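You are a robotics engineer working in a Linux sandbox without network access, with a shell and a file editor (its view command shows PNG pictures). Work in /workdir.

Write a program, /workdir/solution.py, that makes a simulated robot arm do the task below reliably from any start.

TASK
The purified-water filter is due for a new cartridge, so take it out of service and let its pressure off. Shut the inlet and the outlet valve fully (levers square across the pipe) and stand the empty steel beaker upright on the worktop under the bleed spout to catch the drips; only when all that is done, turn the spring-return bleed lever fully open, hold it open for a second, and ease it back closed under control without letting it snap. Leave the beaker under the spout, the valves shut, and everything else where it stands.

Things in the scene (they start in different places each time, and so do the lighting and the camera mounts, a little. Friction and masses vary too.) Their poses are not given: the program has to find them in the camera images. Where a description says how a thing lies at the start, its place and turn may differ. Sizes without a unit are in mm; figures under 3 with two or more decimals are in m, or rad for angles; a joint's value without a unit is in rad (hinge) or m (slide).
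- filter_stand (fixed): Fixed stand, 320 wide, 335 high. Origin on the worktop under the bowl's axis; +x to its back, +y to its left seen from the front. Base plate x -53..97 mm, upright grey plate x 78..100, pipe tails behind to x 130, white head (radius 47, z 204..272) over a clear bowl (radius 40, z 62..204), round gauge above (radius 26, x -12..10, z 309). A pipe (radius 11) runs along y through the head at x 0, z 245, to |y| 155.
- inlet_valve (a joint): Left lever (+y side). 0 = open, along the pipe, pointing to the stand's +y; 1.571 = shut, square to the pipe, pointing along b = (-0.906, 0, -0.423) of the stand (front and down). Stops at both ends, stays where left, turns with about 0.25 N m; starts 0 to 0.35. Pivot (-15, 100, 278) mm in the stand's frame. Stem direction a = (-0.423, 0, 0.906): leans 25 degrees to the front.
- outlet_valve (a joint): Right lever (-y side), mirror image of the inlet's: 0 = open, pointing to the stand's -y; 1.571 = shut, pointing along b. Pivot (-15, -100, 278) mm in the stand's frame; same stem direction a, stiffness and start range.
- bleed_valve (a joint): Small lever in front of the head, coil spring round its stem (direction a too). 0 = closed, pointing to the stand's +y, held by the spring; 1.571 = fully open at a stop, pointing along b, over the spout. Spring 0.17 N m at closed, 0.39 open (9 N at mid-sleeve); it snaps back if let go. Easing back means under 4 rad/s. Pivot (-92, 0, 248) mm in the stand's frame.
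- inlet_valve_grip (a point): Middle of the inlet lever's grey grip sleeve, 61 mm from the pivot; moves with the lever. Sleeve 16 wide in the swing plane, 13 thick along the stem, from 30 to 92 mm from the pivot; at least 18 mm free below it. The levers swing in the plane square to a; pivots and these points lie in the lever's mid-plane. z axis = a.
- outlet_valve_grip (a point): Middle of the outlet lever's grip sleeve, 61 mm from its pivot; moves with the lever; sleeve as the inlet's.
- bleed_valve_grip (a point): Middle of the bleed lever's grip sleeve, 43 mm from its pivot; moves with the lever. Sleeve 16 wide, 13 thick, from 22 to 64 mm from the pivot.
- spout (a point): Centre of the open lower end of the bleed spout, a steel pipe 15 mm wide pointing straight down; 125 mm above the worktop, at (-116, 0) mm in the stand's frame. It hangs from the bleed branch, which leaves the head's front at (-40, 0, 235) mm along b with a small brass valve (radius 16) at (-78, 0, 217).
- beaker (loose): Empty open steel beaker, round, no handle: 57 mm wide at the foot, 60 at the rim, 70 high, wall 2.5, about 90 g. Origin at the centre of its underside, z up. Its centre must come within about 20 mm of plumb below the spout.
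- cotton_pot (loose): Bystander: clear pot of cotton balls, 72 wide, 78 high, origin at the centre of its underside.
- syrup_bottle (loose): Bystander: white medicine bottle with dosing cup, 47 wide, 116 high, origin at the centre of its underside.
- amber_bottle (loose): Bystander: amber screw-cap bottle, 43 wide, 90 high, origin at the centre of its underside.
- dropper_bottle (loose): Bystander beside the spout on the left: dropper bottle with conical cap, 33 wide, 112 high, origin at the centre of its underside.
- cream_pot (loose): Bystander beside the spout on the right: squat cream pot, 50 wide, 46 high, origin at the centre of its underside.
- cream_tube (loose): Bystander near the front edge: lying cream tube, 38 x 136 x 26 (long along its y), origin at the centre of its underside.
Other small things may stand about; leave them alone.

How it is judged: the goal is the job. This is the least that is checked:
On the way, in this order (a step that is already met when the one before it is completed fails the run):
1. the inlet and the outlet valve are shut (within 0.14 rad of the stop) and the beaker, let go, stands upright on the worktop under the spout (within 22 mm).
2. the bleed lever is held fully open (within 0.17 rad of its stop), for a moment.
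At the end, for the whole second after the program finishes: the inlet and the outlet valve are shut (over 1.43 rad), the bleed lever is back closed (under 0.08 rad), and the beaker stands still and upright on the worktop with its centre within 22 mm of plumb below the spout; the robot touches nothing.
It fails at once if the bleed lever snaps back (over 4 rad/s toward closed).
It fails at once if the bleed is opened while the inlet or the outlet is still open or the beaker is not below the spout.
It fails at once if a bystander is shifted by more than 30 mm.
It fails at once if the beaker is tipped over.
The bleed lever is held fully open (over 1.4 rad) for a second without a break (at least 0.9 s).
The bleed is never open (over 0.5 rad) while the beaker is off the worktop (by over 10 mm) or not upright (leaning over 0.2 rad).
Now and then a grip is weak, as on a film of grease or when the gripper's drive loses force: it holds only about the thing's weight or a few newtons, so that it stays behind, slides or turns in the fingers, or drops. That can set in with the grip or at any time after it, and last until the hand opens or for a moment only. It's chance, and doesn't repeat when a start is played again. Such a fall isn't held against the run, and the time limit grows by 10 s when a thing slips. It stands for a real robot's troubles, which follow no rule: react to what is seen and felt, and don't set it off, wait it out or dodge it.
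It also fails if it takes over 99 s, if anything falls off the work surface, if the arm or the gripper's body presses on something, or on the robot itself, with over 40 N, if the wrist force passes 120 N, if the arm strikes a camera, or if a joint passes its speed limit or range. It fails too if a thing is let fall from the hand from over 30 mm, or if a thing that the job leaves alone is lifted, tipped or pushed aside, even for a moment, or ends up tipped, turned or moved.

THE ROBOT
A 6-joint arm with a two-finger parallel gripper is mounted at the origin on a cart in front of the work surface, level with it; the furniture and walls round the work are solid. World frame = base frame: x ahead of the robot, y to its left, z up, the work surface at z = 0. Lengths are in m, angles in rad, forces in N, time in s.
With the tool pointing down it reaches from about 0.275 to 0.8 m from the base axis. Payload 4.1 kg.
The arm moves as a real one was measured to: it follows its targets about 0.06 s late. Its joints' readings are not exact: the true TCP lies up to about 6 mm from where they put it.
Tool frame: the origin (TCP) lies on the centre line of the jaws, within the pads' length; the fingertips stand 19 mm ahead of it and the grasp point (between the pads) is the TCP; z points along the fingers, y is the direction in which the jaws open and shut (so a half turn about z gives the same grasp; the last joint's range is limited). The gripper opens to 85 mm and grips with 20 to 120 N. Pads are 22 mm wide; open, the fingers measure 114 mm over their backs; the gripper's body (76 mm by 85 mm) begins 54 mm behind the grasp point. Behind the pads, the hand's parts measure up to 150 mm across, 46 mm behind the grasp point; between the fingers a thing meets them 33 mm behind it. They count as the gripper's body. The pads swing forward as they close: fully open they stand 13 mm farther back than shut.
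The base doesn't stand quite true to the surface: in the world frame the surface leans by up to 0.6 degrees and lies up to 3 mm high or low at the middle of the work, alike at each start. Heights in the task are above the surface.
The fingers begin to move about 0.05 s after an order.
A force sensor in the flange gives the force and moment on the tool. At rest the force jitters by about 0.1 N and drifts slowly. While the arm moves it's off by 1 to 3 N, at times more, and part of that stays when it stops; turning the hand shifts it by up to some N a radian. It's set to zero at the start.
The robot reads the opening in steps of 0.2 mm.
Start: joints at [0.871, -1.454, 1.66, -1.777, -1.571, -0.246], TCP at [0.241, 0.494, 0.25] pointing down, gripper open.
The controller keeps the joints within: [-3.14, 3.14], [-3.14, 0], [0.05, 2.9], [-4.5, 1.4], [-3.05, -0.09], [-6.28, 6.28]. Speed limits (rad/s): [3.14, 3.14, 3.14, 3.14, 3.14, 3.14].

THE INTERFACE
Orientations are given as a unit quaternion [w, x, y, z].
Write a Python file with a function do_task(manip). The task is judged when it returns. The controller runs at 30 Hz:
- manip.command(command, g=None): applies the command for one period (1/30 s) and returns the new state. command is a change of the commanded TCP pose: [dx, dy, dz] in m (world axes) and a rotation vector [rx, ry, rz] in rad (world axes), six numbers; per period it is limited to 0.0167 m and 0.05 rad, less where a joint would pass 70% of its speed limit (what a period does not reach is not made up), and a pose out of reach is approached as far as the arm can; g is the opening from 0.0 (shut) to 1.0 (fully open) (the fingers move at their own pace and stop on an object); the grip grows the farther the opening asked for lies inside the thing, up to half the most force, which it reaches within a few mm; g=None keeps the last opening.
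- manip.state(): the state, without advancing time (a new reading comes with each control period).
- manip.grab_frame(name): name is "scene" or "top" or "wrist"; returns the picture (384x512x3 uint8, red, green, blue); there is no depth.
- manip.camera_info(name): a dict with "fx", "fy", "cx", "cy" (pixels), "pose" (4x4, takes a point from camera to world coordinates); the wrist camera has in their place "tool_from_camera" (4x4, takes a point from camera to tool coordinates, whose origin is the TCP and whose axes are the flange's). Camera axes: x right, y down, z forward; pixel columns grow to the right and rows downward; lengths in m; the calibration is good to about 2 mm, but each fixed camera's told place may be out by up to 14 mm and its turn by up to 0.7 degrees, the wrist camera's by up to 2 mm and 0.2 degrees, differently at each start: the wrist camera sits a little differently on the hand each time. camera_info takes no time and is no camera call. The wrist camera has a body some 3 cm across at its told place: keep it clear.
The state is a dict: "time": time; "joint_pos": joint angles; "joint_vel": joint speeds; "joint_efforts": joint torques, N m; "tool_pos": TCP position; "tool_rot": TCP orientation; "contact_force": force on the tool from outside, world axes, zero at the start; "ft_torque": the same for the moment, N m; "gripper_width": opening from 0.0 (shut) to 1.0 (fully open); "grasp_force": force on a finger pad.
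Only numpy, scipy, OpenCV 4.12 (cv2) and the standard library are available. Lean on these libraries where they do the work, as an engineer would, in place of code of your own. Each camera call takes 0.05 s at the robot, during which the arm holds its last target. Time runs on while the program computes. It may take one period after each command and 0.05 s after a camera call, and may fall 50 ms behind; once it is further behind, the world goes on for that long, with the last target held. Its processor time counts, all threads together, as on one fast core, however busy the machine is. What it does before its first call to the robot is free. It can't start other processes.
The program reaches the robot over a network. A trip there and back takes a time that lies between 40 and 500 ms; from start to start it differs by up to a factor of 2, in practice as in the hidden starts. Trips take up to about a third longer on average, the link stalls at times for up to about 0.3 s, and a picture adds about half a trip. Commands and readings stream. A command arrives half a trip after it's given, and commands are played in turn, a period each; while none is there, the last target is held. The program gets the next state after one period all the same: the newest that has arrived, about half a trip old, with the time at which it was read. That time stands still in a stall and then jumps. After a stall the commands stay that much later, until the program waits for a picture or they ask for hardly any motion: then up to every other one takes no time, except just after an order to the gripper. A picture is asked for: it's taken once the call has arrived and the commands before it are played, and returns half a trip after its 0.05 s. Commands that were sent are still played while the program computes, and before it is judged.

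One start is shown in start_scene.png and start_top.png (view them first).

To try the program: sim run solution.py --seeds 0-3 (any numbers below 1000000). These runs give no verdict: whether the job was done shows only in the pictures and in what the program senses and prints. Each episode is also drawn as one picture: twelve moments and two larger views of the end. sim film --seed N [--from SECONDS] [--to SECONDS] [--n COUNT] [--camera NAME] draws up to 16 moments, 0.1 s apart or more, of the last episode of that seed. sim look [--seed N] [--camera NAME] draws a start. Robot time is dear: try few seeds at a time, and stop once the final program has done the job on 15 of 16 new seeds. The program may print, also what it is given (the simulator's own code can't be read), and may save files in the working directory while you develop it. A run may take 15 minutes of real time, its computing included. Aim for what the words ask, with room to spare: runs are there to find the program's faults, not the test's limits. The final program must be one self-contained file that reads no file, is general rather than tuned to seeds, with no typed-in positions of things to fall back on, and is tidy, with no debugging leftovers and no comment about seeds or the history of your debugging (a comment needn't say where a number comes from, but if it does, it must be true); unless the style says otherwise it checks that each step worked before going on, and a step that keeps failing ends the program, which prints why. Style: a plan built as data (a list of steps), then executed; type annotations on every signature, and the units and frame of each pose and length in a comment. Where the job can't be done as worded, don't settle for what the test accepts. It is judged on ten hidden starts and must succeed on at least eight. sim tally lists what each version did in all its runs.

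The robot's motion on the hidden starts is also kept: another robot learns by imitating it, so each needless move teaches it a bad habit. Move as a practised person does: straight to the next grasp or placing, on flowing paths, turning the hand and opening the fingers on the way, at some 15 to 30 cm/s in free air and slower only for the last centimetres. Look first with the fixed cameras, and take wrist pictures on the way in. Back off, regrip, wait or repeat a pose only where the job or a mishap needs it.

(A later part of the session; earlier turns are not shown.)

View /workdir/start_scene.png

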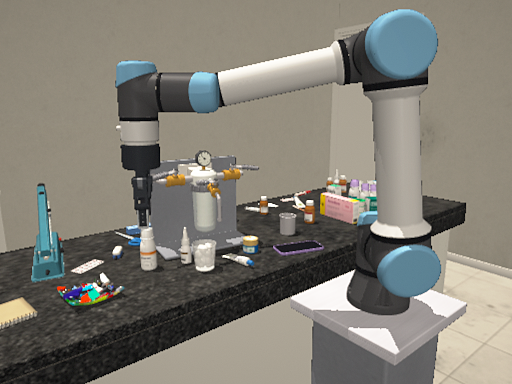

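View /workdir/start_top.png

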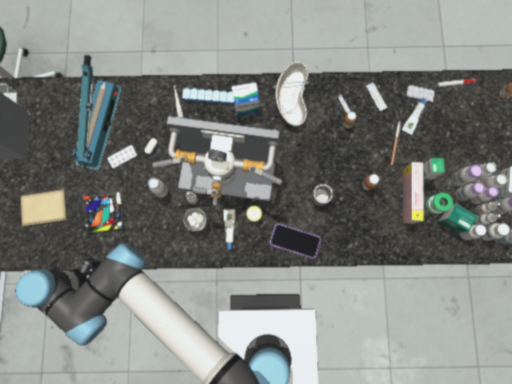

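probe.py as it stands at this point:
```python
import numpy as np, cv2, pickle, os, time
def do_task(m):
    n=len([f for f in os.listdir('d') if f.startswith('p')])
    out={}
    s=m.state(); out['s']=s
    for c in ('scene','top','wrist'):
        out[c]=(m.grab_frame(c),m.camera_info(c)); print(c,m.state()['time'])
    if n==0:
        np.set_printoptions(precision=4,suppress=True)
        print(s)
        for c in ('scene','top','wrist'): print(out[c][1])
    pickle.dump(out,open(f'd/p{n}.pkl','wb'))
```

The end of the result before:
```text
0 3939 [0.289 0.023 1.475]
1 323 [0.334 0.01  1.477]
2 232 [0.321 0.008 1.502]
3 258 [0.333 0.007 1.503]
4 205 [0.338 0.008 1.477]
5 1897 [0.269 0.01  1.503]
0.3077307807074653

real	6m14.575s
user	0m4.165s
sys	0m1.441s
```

```bash
cd /workdir; cat > t1.py <<'E'
import cv2,numpy as np,pickle
D=pickle.load(open('d/tops.pkl','rb'))
rows=[]
for s in range(12):
    im=D[s][0]; hsv=cv2.cvtColor(im,cv2.COLOR_RGB2HSV)
    m=cv2.inRange(hsv,(14,110,110),(28,255,255))
    v=im.copy(); v[m>0]=(255,0,0)
    rows.append(cv2.resize(v[70:280,120:420,::-1],None,fx=1.7,fy=1.7,interpolation=cv2.INTER_NEAREST))
cv2.imwrite('m.png',np.vstack([np.hstack(rows[3*i:3*i+3]) for i in range(4)]))
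E
python t1.py
```

View /workdir/m.png

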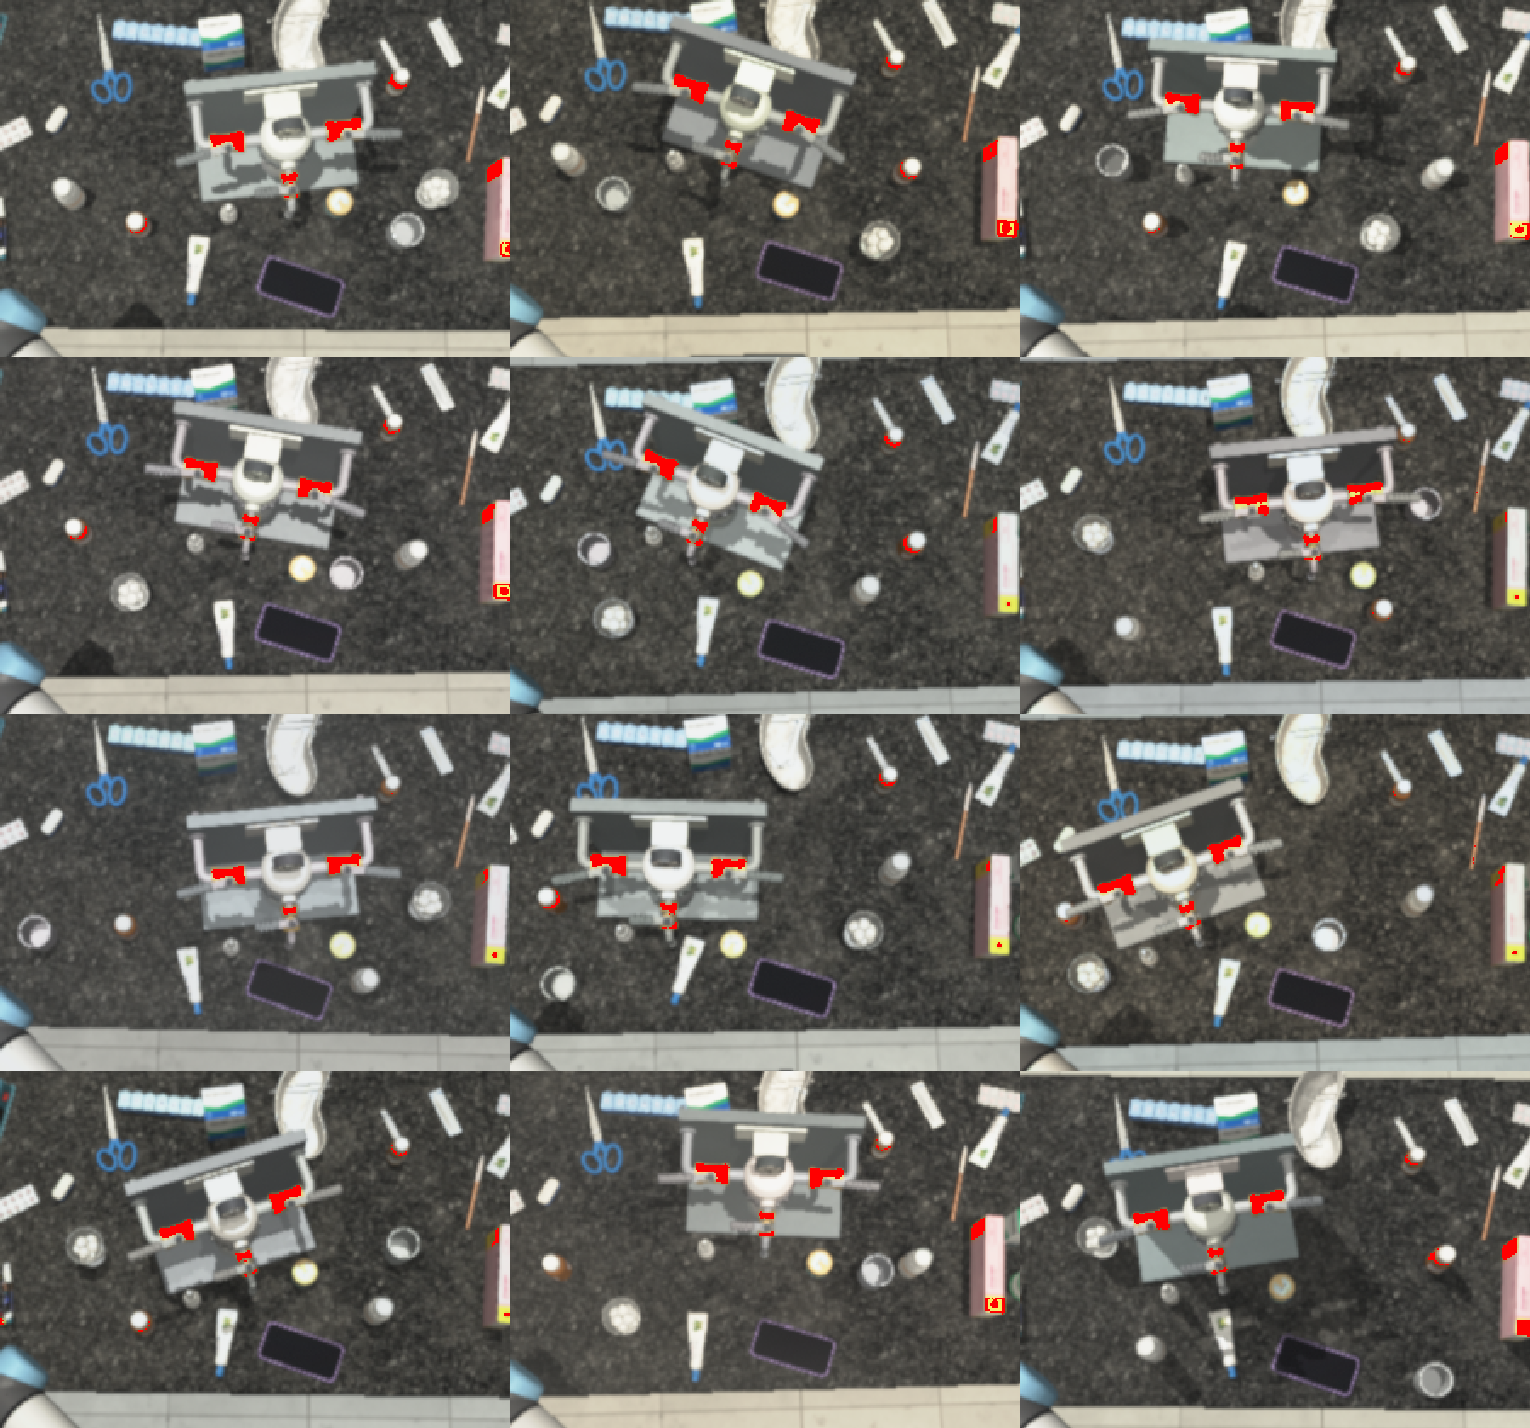

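```bash
cd /workdir; cat > probe.py <<'E'
import numpy as np, cv2, pickle, itertools
from scipy.spatial.transform import Rotation as Ro
A=np.array([-.423,0,.906]);B=np.array([-.906,0,-.423])
def rot(p): return Ro.from_euler('ZYZ',[p[3],-p[4],p[5]])*Ro.from_rotvec([np.pi,0,0])
def back(info,uv,z):
    T=info['pose'];r=T[:3,:3]@np.array([(uv[0]-info['cx'])/info['fx'],(uv[1]-info['cy'])/info['fy'],1]);return T[:3,3]+r*(z-T[2,3])/r[2]
def stand(im,info):
    m=cv2.inRange(cv2.cvtColor(im,cv2.COLOR_RGB2HSV),(14,90,110),(28,255,255))
    n,l,st,c=cv2.connectedComponentsWithStats(m)
    P=[back(info,c[i],.25) for i in range(1,n) if 50<st[i,4]<250]
    best=None
    for p,q in itertools.permutations(P,2):
        d=p-q
        if d[1]>.15 and abs(np.linalg.norm(d)-.2)<.015: best=((p+q)/2,np.arctan2(-d[0],d[1]))
    return best
def do_task(m):
    out={c:(m.grab_frame(c),m.camera_info(c)) for c in('top','scene')}
    o,yaw=stand(*out['top']);o[2]=0;print(o,yaw)
    Rs=Ro.from_rotvec([0,0,yaw])
    s=m.state();R=Ro.from_quat(s['tool_rot'],scalar_first=True);x=R.apply([1,0,0])
    cur=np.r_[s['tool_pos'],yaw,0,np.arctan2(x[1],x[0])-yaw]
    out['w']=[];out['log']=[];out['stand']=(o,yaw)
    def go(p,tilt,spin,g):
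        nonlocal cur
        t=np.r_[o+Rs.apply(p),yaw,tilt,spin];a=cur.copy()
        n=int(30*1.5*max(np.linalg.norm(t[:3]-a[:3])/.3,np.linalg.norm(t[3:]-a[3:])/1.3,.3))
        for i in range(1,n+1):
            u=i/n;k=a+(t-a)*(3*u*u-2*u**3)
            s=m.command(np.r_[k[:3]-cur[:3],(rot(k)*rot(cur).inv()).as_rotvec()],g);cur=k;out['log'].append((k,s))
        im=m.grab_frame('wrist');s=m.state();out['w'].append((im,m.camera_info('wrist'),s,cur))
        print(round(s['time'],2),((s['tool_pos']-cur[:3])*1e3).round(2),np.degrees((Ro.from_quat(s['tool_rot'],scalar_first=True)*rot(cur).inv()).as_rotvec()).round(2),s['joint_pos'].round(2),s['contact_force'].round(1),s['gripper_width'])
    T=.436
    go([-.14,.24,.42],T,-.8,.6)
    go(np.array([-.015,.157,.278])+.085*A,T,-1.4,.6)
    go(np.array([-.07,.1,.252])+.1*A,T,0,.6)
    go(np.array([-.015,-.157,.278])+.085*A,T,1.4,.6)
    go(np.array([-.2,-.0,.33]),T,0,.6)
    go(np.array([-.092,.043,.248])+.085*A,T,-1.57,.5)
    go(np.array([-.22,.0,.3]),.8,0,1)
    go(np.array([-.22,.0,.16]),.96,0,1)
    pickle.dump(out,open(f'd/e{int(abs(yaw)*1e4)}.pkl','wb'))
E
sim run probe.py --seeds 0-1; ls d
```

```text
seed 0: ran (14.92 s)
  peaks (forces smoothed over 0.04 s; joint_speed as a share of its limit): {'wrist_N': 1.91, 'joint_speed': 0.53}
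  printed:
    [ 0.62624671 -0.05752255  0.        ] 0.1078712601763813
    2.59 [ 0.05 -0.12 -0.  ] [-0.01  0.   -0.01] [ 0.06 -1.85  1.76 -1.91 -1.55  0.75] [ 4.5 -9.   2.2] 0.5993208430913348
    3.42 [ 0.09 -0.27 -0.55] [-0.01  0.07 -0.  ] [-0.12 -1.67  1.78 -2.1  -1.48  1.19] [  2.  -12.1   1. ] 0.5993208430913348
    5.18 [-0.   -0.02  0.01] [ 0.01 -0.   -0.03] [-0.3  -1.83  1.93 -2.08 -1.4  -0.37] [ 4.5 -4.   2.6] 0.5993208430913348
    6.95 [ 0.01 -0.17 -0.1 ] [ 0.01  0.   -0.03] [-0.7  -1.49  1.57 -1.96 -1.26 -2.15] [-2.5  0.4  0.1] 0.5993208430913348
    8.72 [-0.04  0.06  0.07] [-0.02 -0.01  0.02] [-0.69 -2.01  2.06 -1.93 -1.26 -0.75] [ 4.5 -4.1  2.9] 0.5993208430913348
    10.72 [ 0.    0.03 -0.03] [-0.    0.    0.02] [-0.45 -1.85  1.98 -2.08 -1.34  1.05] [  1.2 -12.6   1. ] 0.5000702576112412
    12.72 [-0.02 -0.07 -0.04] [ 0.01  0.   -0.03] [-0.99 -2.26  2.4  -2.15 -0.88 -0.94] [ 3.4 -3.8  4.4] 1.0001405152224825
    13.57 [-0.16  0.05 -0.57] [ 0.12  0.08 -0.03] [-1.11 -1.99  2.82 -2.85 -0.69 -1.  ] [ 2.7 -4.3  4.9] 1.0001405152224825
seed 1: ran (15.72 s)
  peaks (forces smoothed over 0.04 s; joint_speed as a share of its limit): {'wrist_N': 2.22, 'joint_speed': 0.69}
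  printed:
    [0.6336438  0.01796408 0.        ] -0.34449480781710073
    3.2 [ 0.05 -0.06 -0.05] [ 0.   -0.   -0.01] [ 0.36 -1.38  1.28 -1.82 -1.85  1.46] [-7.8  4.6 -2.2] 0.5993208430913348
    4.06 [ 0.1  -0.44 -0.42] [-0.02  0.04 -0.02] [ 0.15 -1.38  1.46 -2.04 -1.77  1.86] [-7.   7.  -2.2] 0.5993208430913348
    5.88 [-0.02 -0.03  0.01] [ 0.   -0.01 -0.01] [ 0.11 -1.58  1.71 -2.1  -1.76  0.42] [-6.8  0.8 -1.1] 0.5993208430913348
    7.67 [-0.01 -0.2  -0.06] [ 0.01 -0.   -0.04] [-0.49 -1.72  1.82 -2.1  -1.51 -1.53] [-1.5  0.5  1.1] 0.5993208430913348
    9.47 [-0.05  0.09 -0.01] [-0.   -0.    0.03] [-0.04 -1.91  2.02 -2.1  -1.7   0.28] [-6.7  0.7 -1.1] 0.5993208430913348
    11.47 [ 0.01 -0.03 -0.1 ] [-0.    0.01  0.01] [ 0.01 -1.69  1.87 -2.16 -1.72  1.89] [-6.6  6.9 -1.9] 0.5000702576112412
    13.51 [-0.04 -0.02 -0.09] [ 0.01  0.   -0.01] [ 0.08 -1.99  2.36 -2.7  -1.87  0.3 ] [-7.2  1.5 -1.9] 1.0001405152224825
    14.38 [-0.11 -0.07 -0.91] [-0.01  0.14 -0.01] [ 0.12 -1.5   2.66 -3.64 -1.95  0.28] [-7.8  1.3 -2.9] 1.0001405152224825
seed 0 drawn, picture: /workdir/pics/film_6_0.png
seed 1 drawn, picture: /workdir/pics/film_6_1.png
2 run
e1078.pkl
e3444.pkl
p0.pkl
tops.pkl
```

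```bash
cd /workdir; python -c "
import cv2,numpy as np,pickle
for j,f in enumerate(('e1078','e3444')):
  w=pickle.load(open(f'd/{f}.pkl','rb'))['w']
  r=[cv2.resize(x[0][:,:,::-1],None,fx=1.3,fy=1.3,interpolation=cv2.INTER_CUBIC) for x in w]; r.append(r[0]*0)
  cv2.imwrite(f'm{j}.png',np.vstack([np.hstack(r[3*i:3*i+3]) for i in range(3)]))"
```

View /workdir/m0.png

View /workdir/m1.png

View /workdir/pics/film_6_0.png

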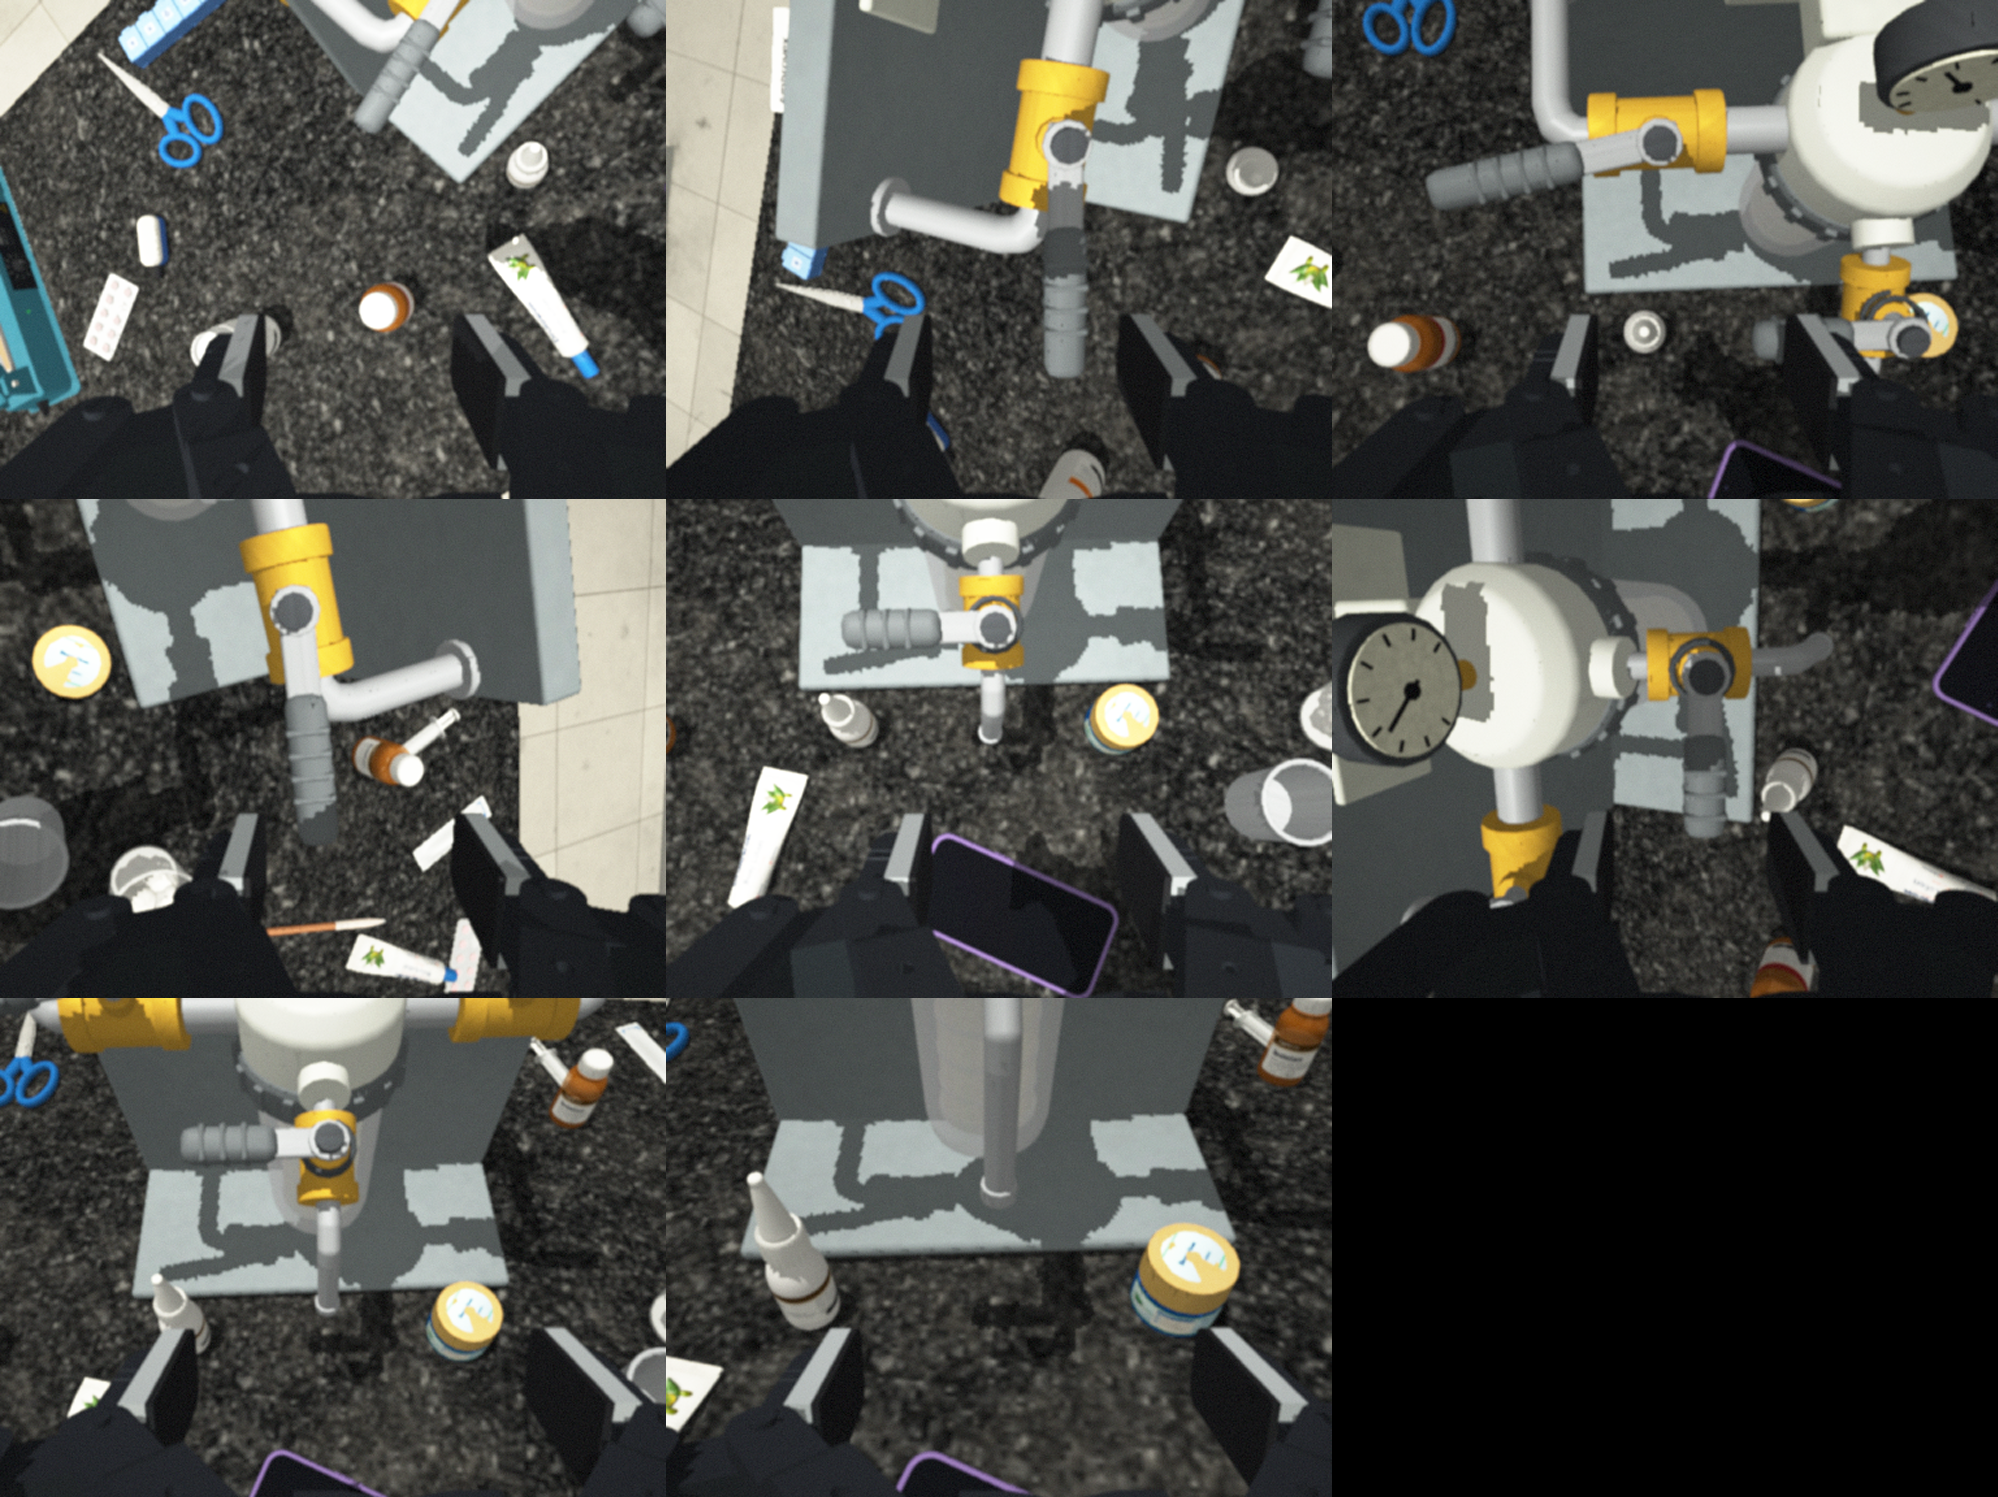

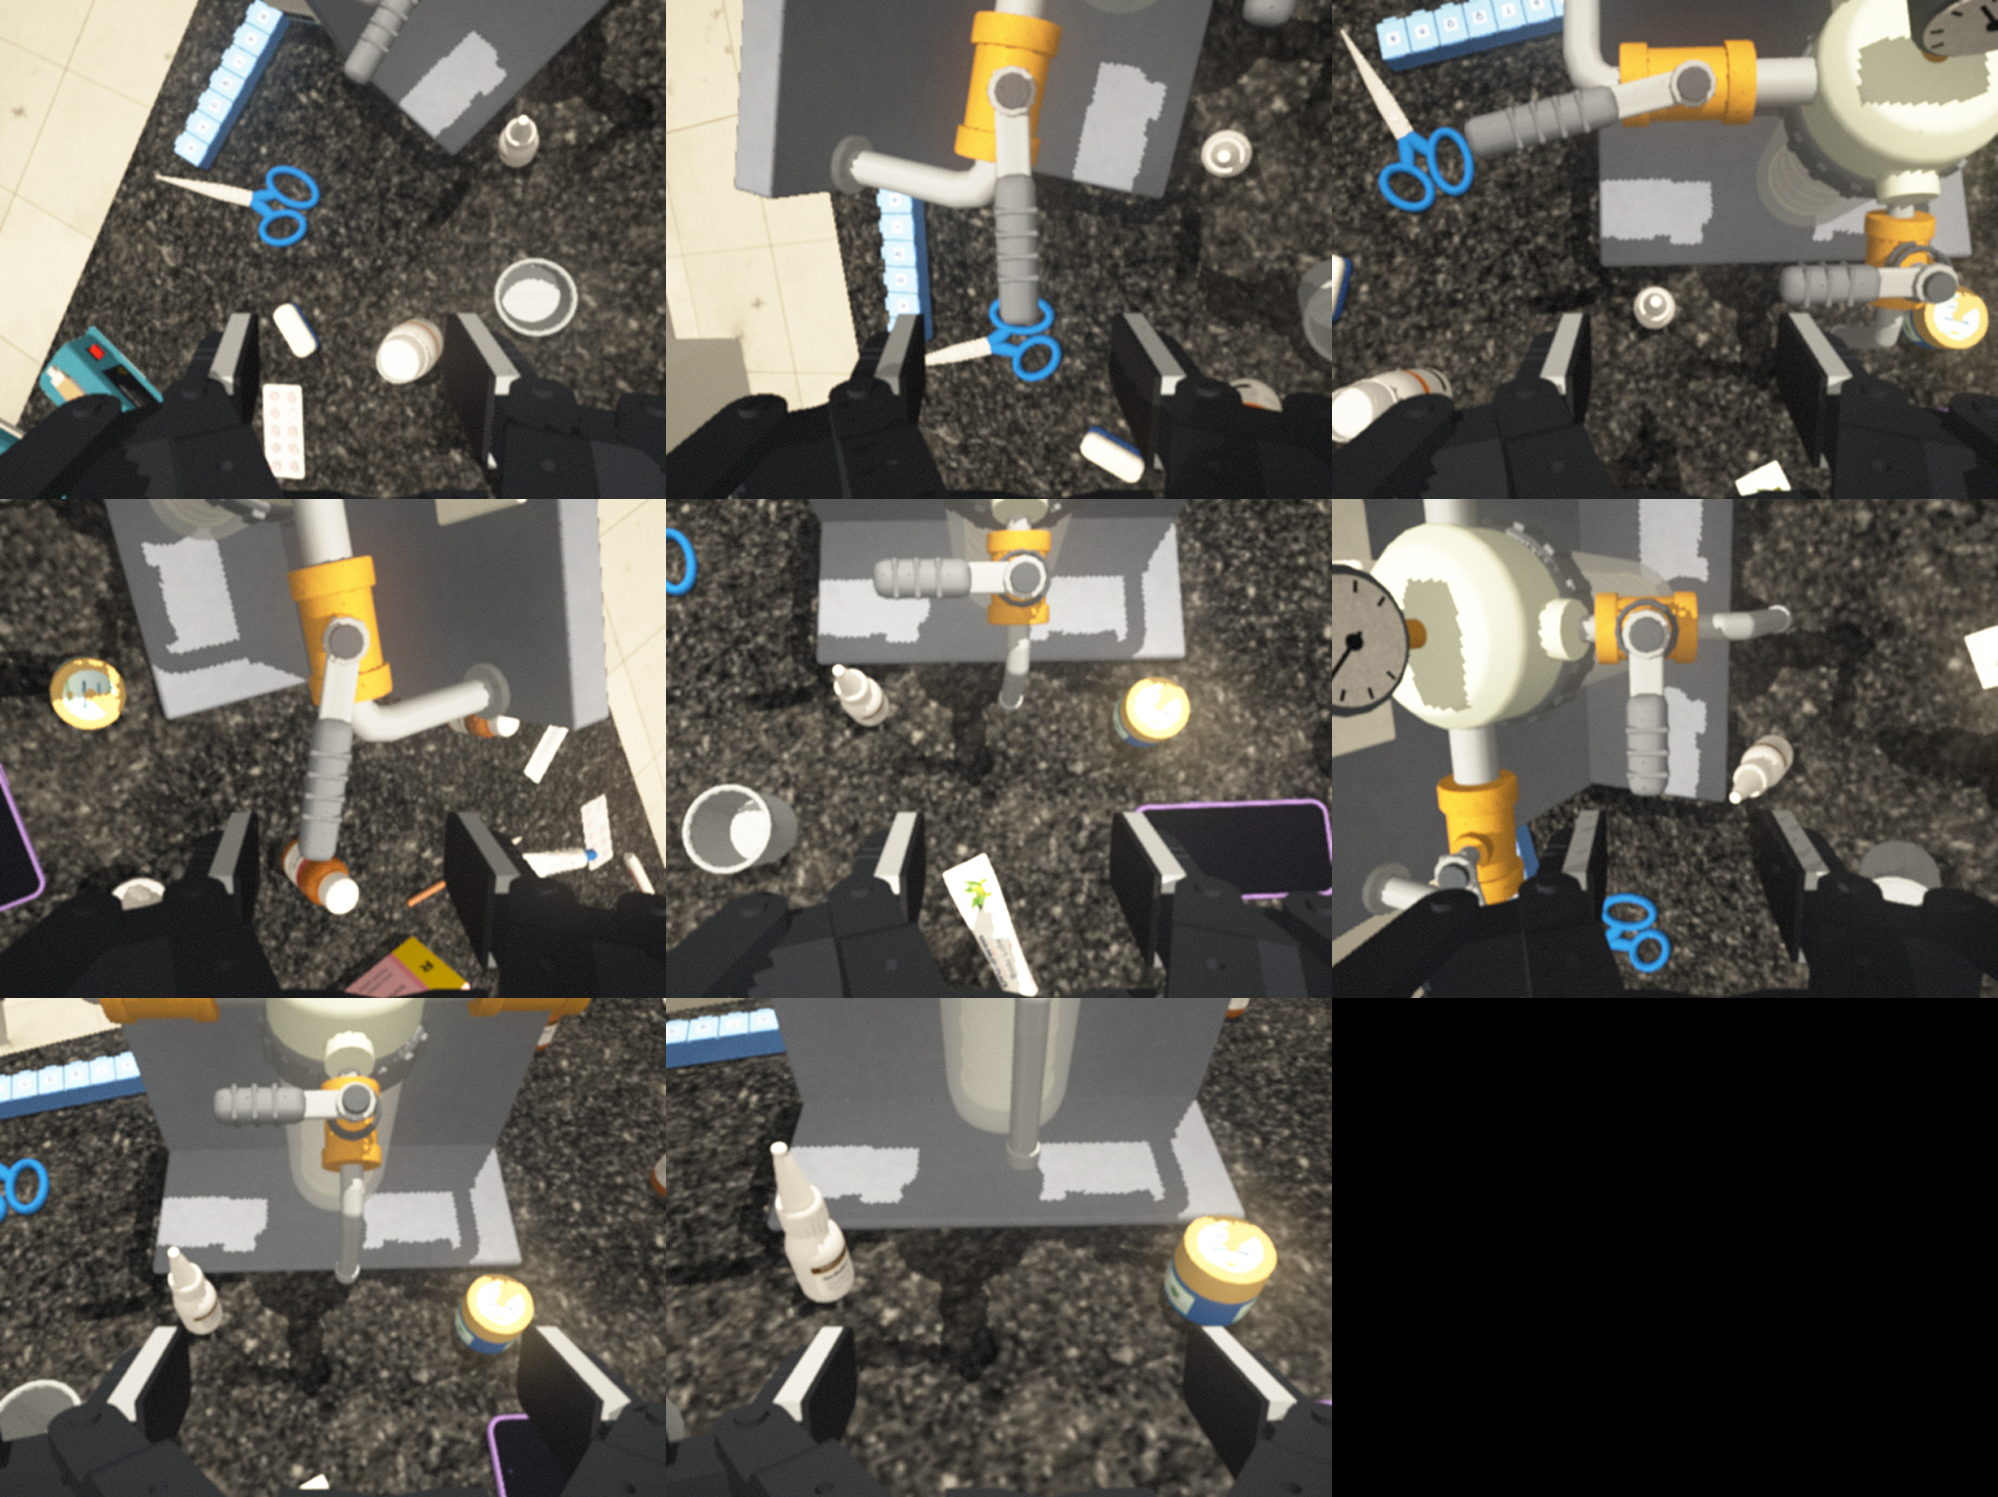

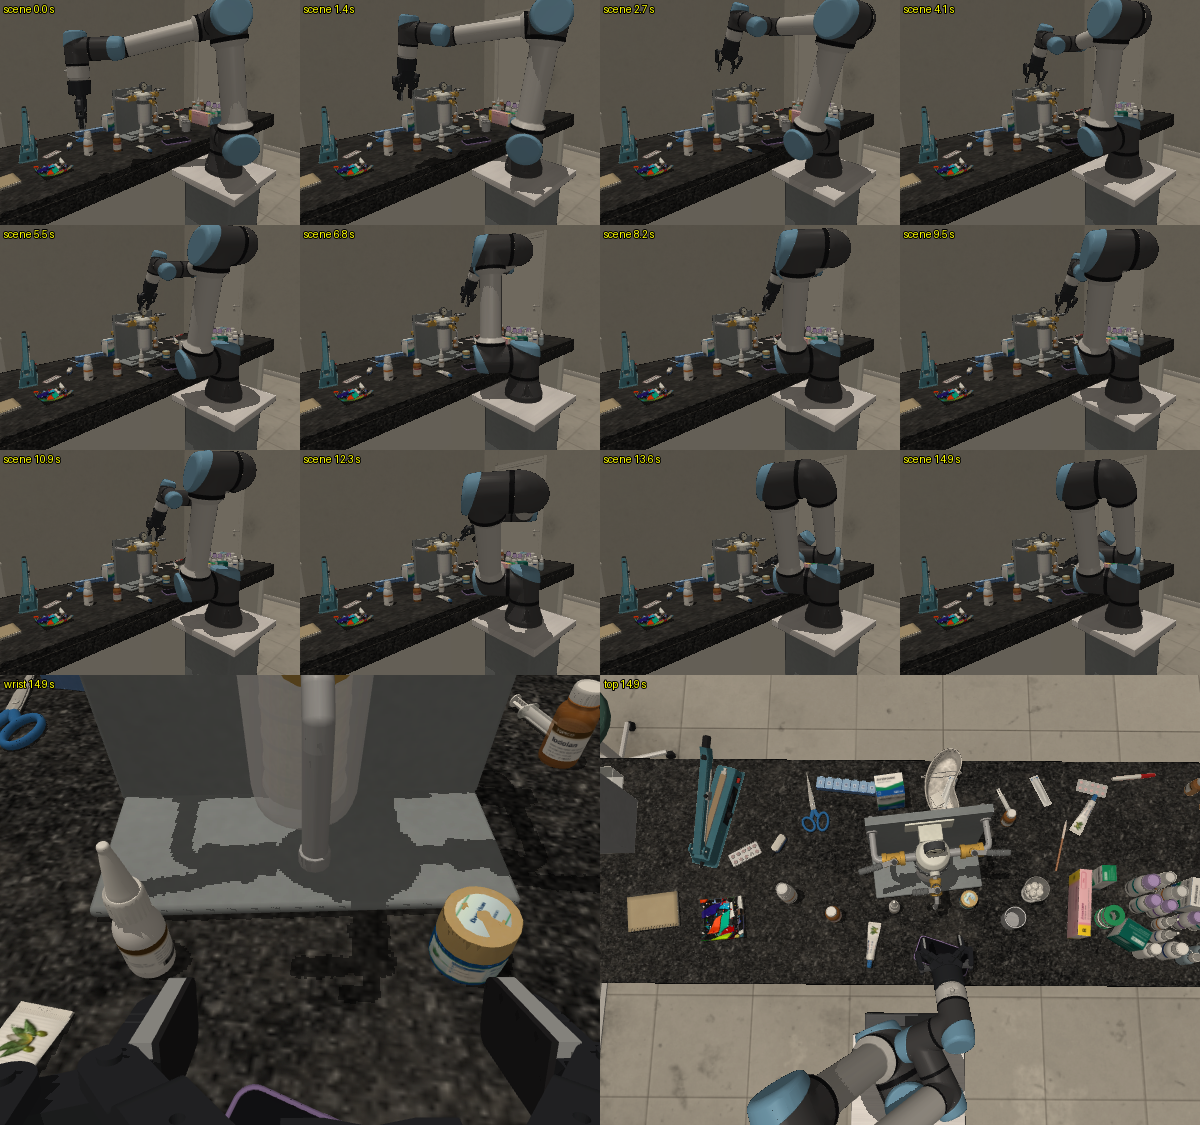

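```bash
cd /workdir; cat > t2.py <<'E'
import cv2,numpy as np,pickle
from scipy.spatial.transform import Rotation as Ro
from scipy.optimize import least_squares
np.set_printoptions(precision=4,suppress=True)
E=[pickle.load(open(f'd/{f}.pkl','rb')) for f in('e1078','e3444')]
def fk(q,p):
    d=[p[0],0,0,p[3],p[4],p[5]];a=[0,-p[1],-p[2],0,0,0];al=[np.pi/2,0,0,np.pi/2,-np.pi/2,0]
    T=np.diag([-1.,-1,1,1])
    for i in range(6):
        c,s,ca,sa=np.cos(q[i]),np.sin(q[i]),np.cos(al[i]),np.sin(al[i])
        T=T@np.array([[c,-s*ca,s*sa,a[i]*c],[s,c*ca,-c*sa,a[i]*s],[0,sa,ca,d[i]],[0,0,0,1]])
    return T
S=[s for e in E for k,s in e['log'][::10]]
r=least_squares(lambda p:np.concatenate([fk(s['joint_pos'],p)[:3,3]-s['tool_pos'] for s in S]),[.163,.425,.392,.134,.1,.26]);print(r.x,abs(r.fun).max())
print(fk(S[0]['joint_pos'],r.x)[:3,:3].T@Ro.from_quat(S[0]['tool_rot'],scalar_first=True).as_matrix())
# force in tool frame
for e in E:
  print()
  for k,s in e['log'][::18]:
    R=Ro.from_quat(s['tool_rot'],scalar_first=True);print(round(s['time'],2),k[3:].round(2),s['contact_force'].round(1),R.inv().apply(s['contact_force']).round(1),s['ft_torque'].round(2),round(s['gripper_width'],3))
# hull fit
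A=np.array([-.423,0,.906]);B=np.array([-.906,0,-.423])
ang=np.linspace(0,2*np.pi,48,endpoint=False);Dn=np.c_[np.cos(ang),np.sin(ang)]
def cam(w):
    T=np.eye(4);T[:3,:3]=Ro.from_quat(w[2]['tool_rot'],scalar_first=True).as_matrix();T[:3,3]=w[2]['tool_pos'];return T@w[1]['tool_from_camera']
def proj(w,P):
    T=cam(w);c=(P-T[:3,3])@T[:3,:3];i=w[1];return c[:,:2]/c[:,2:]*i['fx']+[i['cx'],i['cy']]
def cyl(c,ax,h,r):
    u=np.cross(ax,A);u/=np.linalg.norm(u);v=np.cross(ax,u)
    ring=r*(Dn[:,:1]*u+Dn[:,1:]*v);return np.vstack([c+ring+h*ax,c+ring-h*ax])
def model(n,p):
    if n==0:return cyl(np.array([-.078,0,.217])+B*p[4],B,p[2],p[3])
    return cyl(np.array([0,.1*n,.245]),np.array([0,1.,0]),p[0],p[1])
W=lambda x,P:Ro.from_rotvec([0,0,x[3]]).apply(P)+x[:3]
for e in E:
    x0=np.r_[e['stand'][0],e['stand'][1]];p0=[.03,.019,.02,.016,0];obs=[]
    for vi,n in((1,1),(2,1),(3,-1),(4,0),(5,0),(6,0)):
        w=e['w'][vi];hsv=cv2.cvtColor(w[0],cv2.COLOR_RGB2HSV);m=cv2.inRange(hsv,(14,130,70),(30,255,255))
        c=proj(w,W(x0,model(n,p0))).mean(0)
        k,l,st,ce=cv2.connectedComponentsWithStats(m)
        sel=[i for i in range(1,k) if st[i,4]>60 and np.linalg.norm(ce[i]-c)<(90 if n else 75)]
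        pts=np.argwhere(np.isin(l,sel))[:,::-1];obs.append((w,n,(pts@Dn.T).max(0)+.3))
    f=lambda z:np.concatenate([(proj(w,W(z[:4],model(n,z[4:])))@Dn.T).max(0)-h for w,n,h in obs])
    r=least_squares(f,np.r_[x0,p0],loss='soft_l1',x_scale=.01);print(x0,r.x,[np.abs(a).mean().round(2) for a in r.fun.reshape(6,-1)])
    ims=[]
    for w,n,h in obs:
        im=cv2.resize(w[0][:,:,::-1],None,fx=2,fy=2,interpolation=cv2.INTER_CUBIC)
        def dr(P,c):
            for u in proj(w,W(r.x[:4],P)):cv2.circle(im,(int(u[0]*2+1),int(u[1]*2+1)),1,c,-1)
        dr(model(n,r.x[4:]),(255,0,0))
        dr(np.array([[-.015,.1,.278],[-.015,-.1,.278],[-.092,0,.248],[-.116,0,.125]]),(0,0,255))
        dr(np.array([[-.092,y,.248]+B*b for y in np.linspace(.022,.064,8) for b in(-.008,.008)]),(0,0,255))
        dr(np.array([[-.053,y,0] for y in np.linspace(-.15,.15,31)]),(0,255,0))
        ims.append(im[:560,150:874])
    cv2.imwrite('m.png',np.vstack([np.hstack(ims[:3]),np.hstack(ims[3:])]))
E
python t2.py
```

View /workdir/m.png

```text
[0.163  0.425  0.392  0.134  0.1    0.2544] 1.0548201201387997e-11
[[ 0.  1.  0.]
 [-1.  0. -0.]
 [-0. -0.  1.]]

0.27 [0.11 0.   1.01] [-0.  -0.1 -0. ] [-0.1  0.   0. ] [0.01 0.01 0.01] 1.0
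0.9 [0.11 0.09 0.63] [ 0.5 -0.2 -0.5] [0.1 0.4 0.6] [ 0.06  0.07 -0.01] 0.599
1.49 [ 0.11  0.27 -0.11] [ 4.9 -2.4  1.4] [ 4.5  3.4 -0.4] [-0.12  0.21 -0.09] 0.599
2.1 [ 0.11  0.41 -0.7 ] [ 4.7 -7.9  3. ] [ 8.5  4.4 -1.4] [-0.31  0.42 -0.21] 0.599
2.89 [ 0.11  0.44 -1.06] [  3.1 -10.    3.5] [10.1  3.8 -2.3] [-0.22  0.59 -0.18] 0.599
3.65 [ 0.11  0.44 -1.32] [  2.  -11.6   0.9] [11.7  1.2 -0.5] [-0.35  0.59 -0.26] 0.599
4.26 [ 0.11  0.44 -0.66] [ 4.9 -9.9  2.9] [10.8  3.6 -1. ] [-0.31  0.5  -0.23] 0.599
4.86 [ 0.11  0.44 -0.04] [ 5.  -5.3  2.4] [ 5.7  5.1 -0.3] [-0.19  0.52 -0.13] 0.599
5.62 [0.11 0.44 0.25] [ 3.3 -2.   2.7] [ 3.6  2.8 -1.2] [-0.05  0.56 -0.04] 0.599
6.22 [0.11 0.44 1.  ] [ 0.6 -2.   1.8] [-0.8  2.2 -1.5] [-0.07  0.63  0.  ] 0.599
6.98 [0.11 0.44 1.4 ] [-2.5  0.5 -0.1] [ 0.4 -2.3 -1. ] [-0.06  0.79  0.03] 0.599
7.58 [0.11 0.44 0.92] [ 1.  -0.1 -0.1] [0.2 0.9 0.5] [-0.08  0.66 -0.01] 0.599
8.18 [0.11 0.44 0.19] [ 2.6 -1.3  2.5] [ 2.6  2.6 -1.2] [-0.1   0.57 -0.07] 0.599
8.95 [ 0.11  0.44 -0.07] [ 3.4 -4.8  2.6] [ 3.8  5.1 -1.1] [-0.18  0.54 -0.11] 0.5
9.55 [ 0.11  0.44 -0.7 ] [ 6.  -6.6  2.2] [8.6 3.2 0.2] [-0.14  0.38 -0.15] 0.5
10.15 [ 0.11  0.44 -1.4 ] [  2.9 -10.5   1. ] [10.8  1.6 -0.1] [-0.35  0.55 -0.27] 0.5
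10.95 [ 0.11  0.45 -1.5 ] [  2.  -12.5   0.6] [12.6 -0.6 -0.3] [-0.38  0.62 -0.26] 0.683
11.54 [ 0.11  0.59 -0.89] [  4.1 -11.    1.5] [11.5  2.7  0.3] [-0.32  0.67 -0.27] 1.0
12.15 [ 0.11  0.76 -0.19] [ 5.1 -6.2  4.1] [ 7.8  4.5 -0.2] [-0.18  0.9  -0.19] 1.0
12.92 [0.11 0.83 0.  ] [ 3.4 -4.5  6.3] [ 6.5  4.9 -2.3] [-0.13  0.8  -0.13] 1.0

0.36 [-0.34  0.    1.46] [0.2 0.  0. ] [ 0.2  0.2 -0. ] [0.03 0.01 0.01] 1.0
0.96 [-0.34  0.06  1.13] [-0.7  0.1 -0.9] [-0.4 -0.7  0.9] [0.06 0.14 0.01] 0.599
1.57 [-0.34  0.2   0.44] [-3.3 -0.5 -0.1] [-3.3 -0.5 -0.3] [-0.01  0.12 -0.02] 0.599
2.17 [-0.34  0.34 -0.3 ] [-5.4  2.8 -1.2] [-6.2 -0.2 -0.6] [ 0.18  0.46 -0.06] 0.599
2.77 [-0.34  0.43 -0.76] [-8.3  3.6 -1. ] [-7.2  5.  -2.7] [ 0.24  0.6  -0.13] 0.599
3.6 [-0.34  0.44 -1.19] [-8.1  5.4 -3.4] [-7.4  7.1 -0.9] [ 0.35  0.7  -0.09] 0.599
4.39 [-0.34  0.44 -1.24] [-7.   6.5 -1.4] [-5.6  7.5 -2.5] [ 0.31  0.67 -0.13] 0.599
4.99 [-0.34  0.44 -0.53] [-8.1  3.5 -1.3] [-6.8  5.2 -2.6] [ 0.27  0.66 -0.09] 0.599
5.59 [-0.34  0.44 -0.01] [-7.   1.8 -1.5] [-7.1  1.2 -1.7] [ 0.25  0.67 -0.07] 0.599
6.41 [-0.34  0.44  0.36] [-5.7  2.  -0. ] [-5.4 -1.1 -2.5] [0.3  0.63 0.01] 0.599
7.0 [-0.34  0.44  1.11] [-4.  -0.3  0.3] [-3.3 -1.5 -1.8] [0.22 0.62 0.  ] 0.599
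7.81 [-0.34  0.44  1.37] [-1.4  0.8  1.3] [ 0.2 -0.9 -1.8] [0.25 0.61 0.03] 0.599
8.41 [-0.34  0.44  0.79] [-2.  -1.3  1.4] [-2.   0.5 -1.8] [ 0.14  0.6  -0.02] 0.599
9.01 [-0.34  0.44  0.1 ] [-6.6  0.3 -1.9] [-6.8  0.3 -0.9] [ 0.27  0.67 -0.01] 0.599
9.8 [-0.34  0.44 -0.14] [-7.5  0.6 -0.3] [-6.6  2.3 -2.8] [ 0.23  0.67 -0.07] 0.5
10.4 [-0.34  0.44 -0.83] [-7.6  3.3 -2.3] [-7.2  4.5 -1.4] [ 0.27  0.66 -0.1 ] 0.5
11.0 [-0.34  0.44 -1.48] [-7.3  5.6 -1.9] [-4.7  7.8 -1.9] [ 0.31  0.66 -0.13] 0.5
11.8 [-0.34  0.47 -1.43] [-6.4  7.2 -1.9] [-5.   8.2 -1.9] [ 0.31  0.66 -0.15] 0.796
12.39 [-0.34  0.62 -0.76] [-6.9  4.5 -2.7] [-6.1  5.8 -2. ] [ 0.35  0.87 -0.1 ] 1.0
13.0 [-0.34  0.77 -0.11] [-7.8  1.1 -2. ] [-6.4  3.3 -3.7] [ 0.39  1.04 -0.09] 1.0
13.79 [-0.34  0.87  0.  ] [-6.8  0.8 -0.7] [-5.   1.5 -4.4] [ 0.38  0.95 -0.06] 1.0
[ 0.6262 -0.0575  0.      0.1079] [ 0.6137 -0.0525  0.0038  0.1096  0.028   0.0173  0.0205  0.0147  0.0018] [np.float64(2.96), np.float64(3.73), np.float64(2.82), np.float64(1.02), np.float64(3.12), np.float64(0.63)]
[ 0.6336  0.018   0.     -0.3445] [ 0.6421  0.0063 -0.0029 -0.3603  0.0297  0.0184  0.021   0.0152 -0.0012] [np.float64(1.28), np.float64(3.44), np.float64(3.11), np.float64(2.69), np.float64(2.06), np.float64(0.36)]
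```

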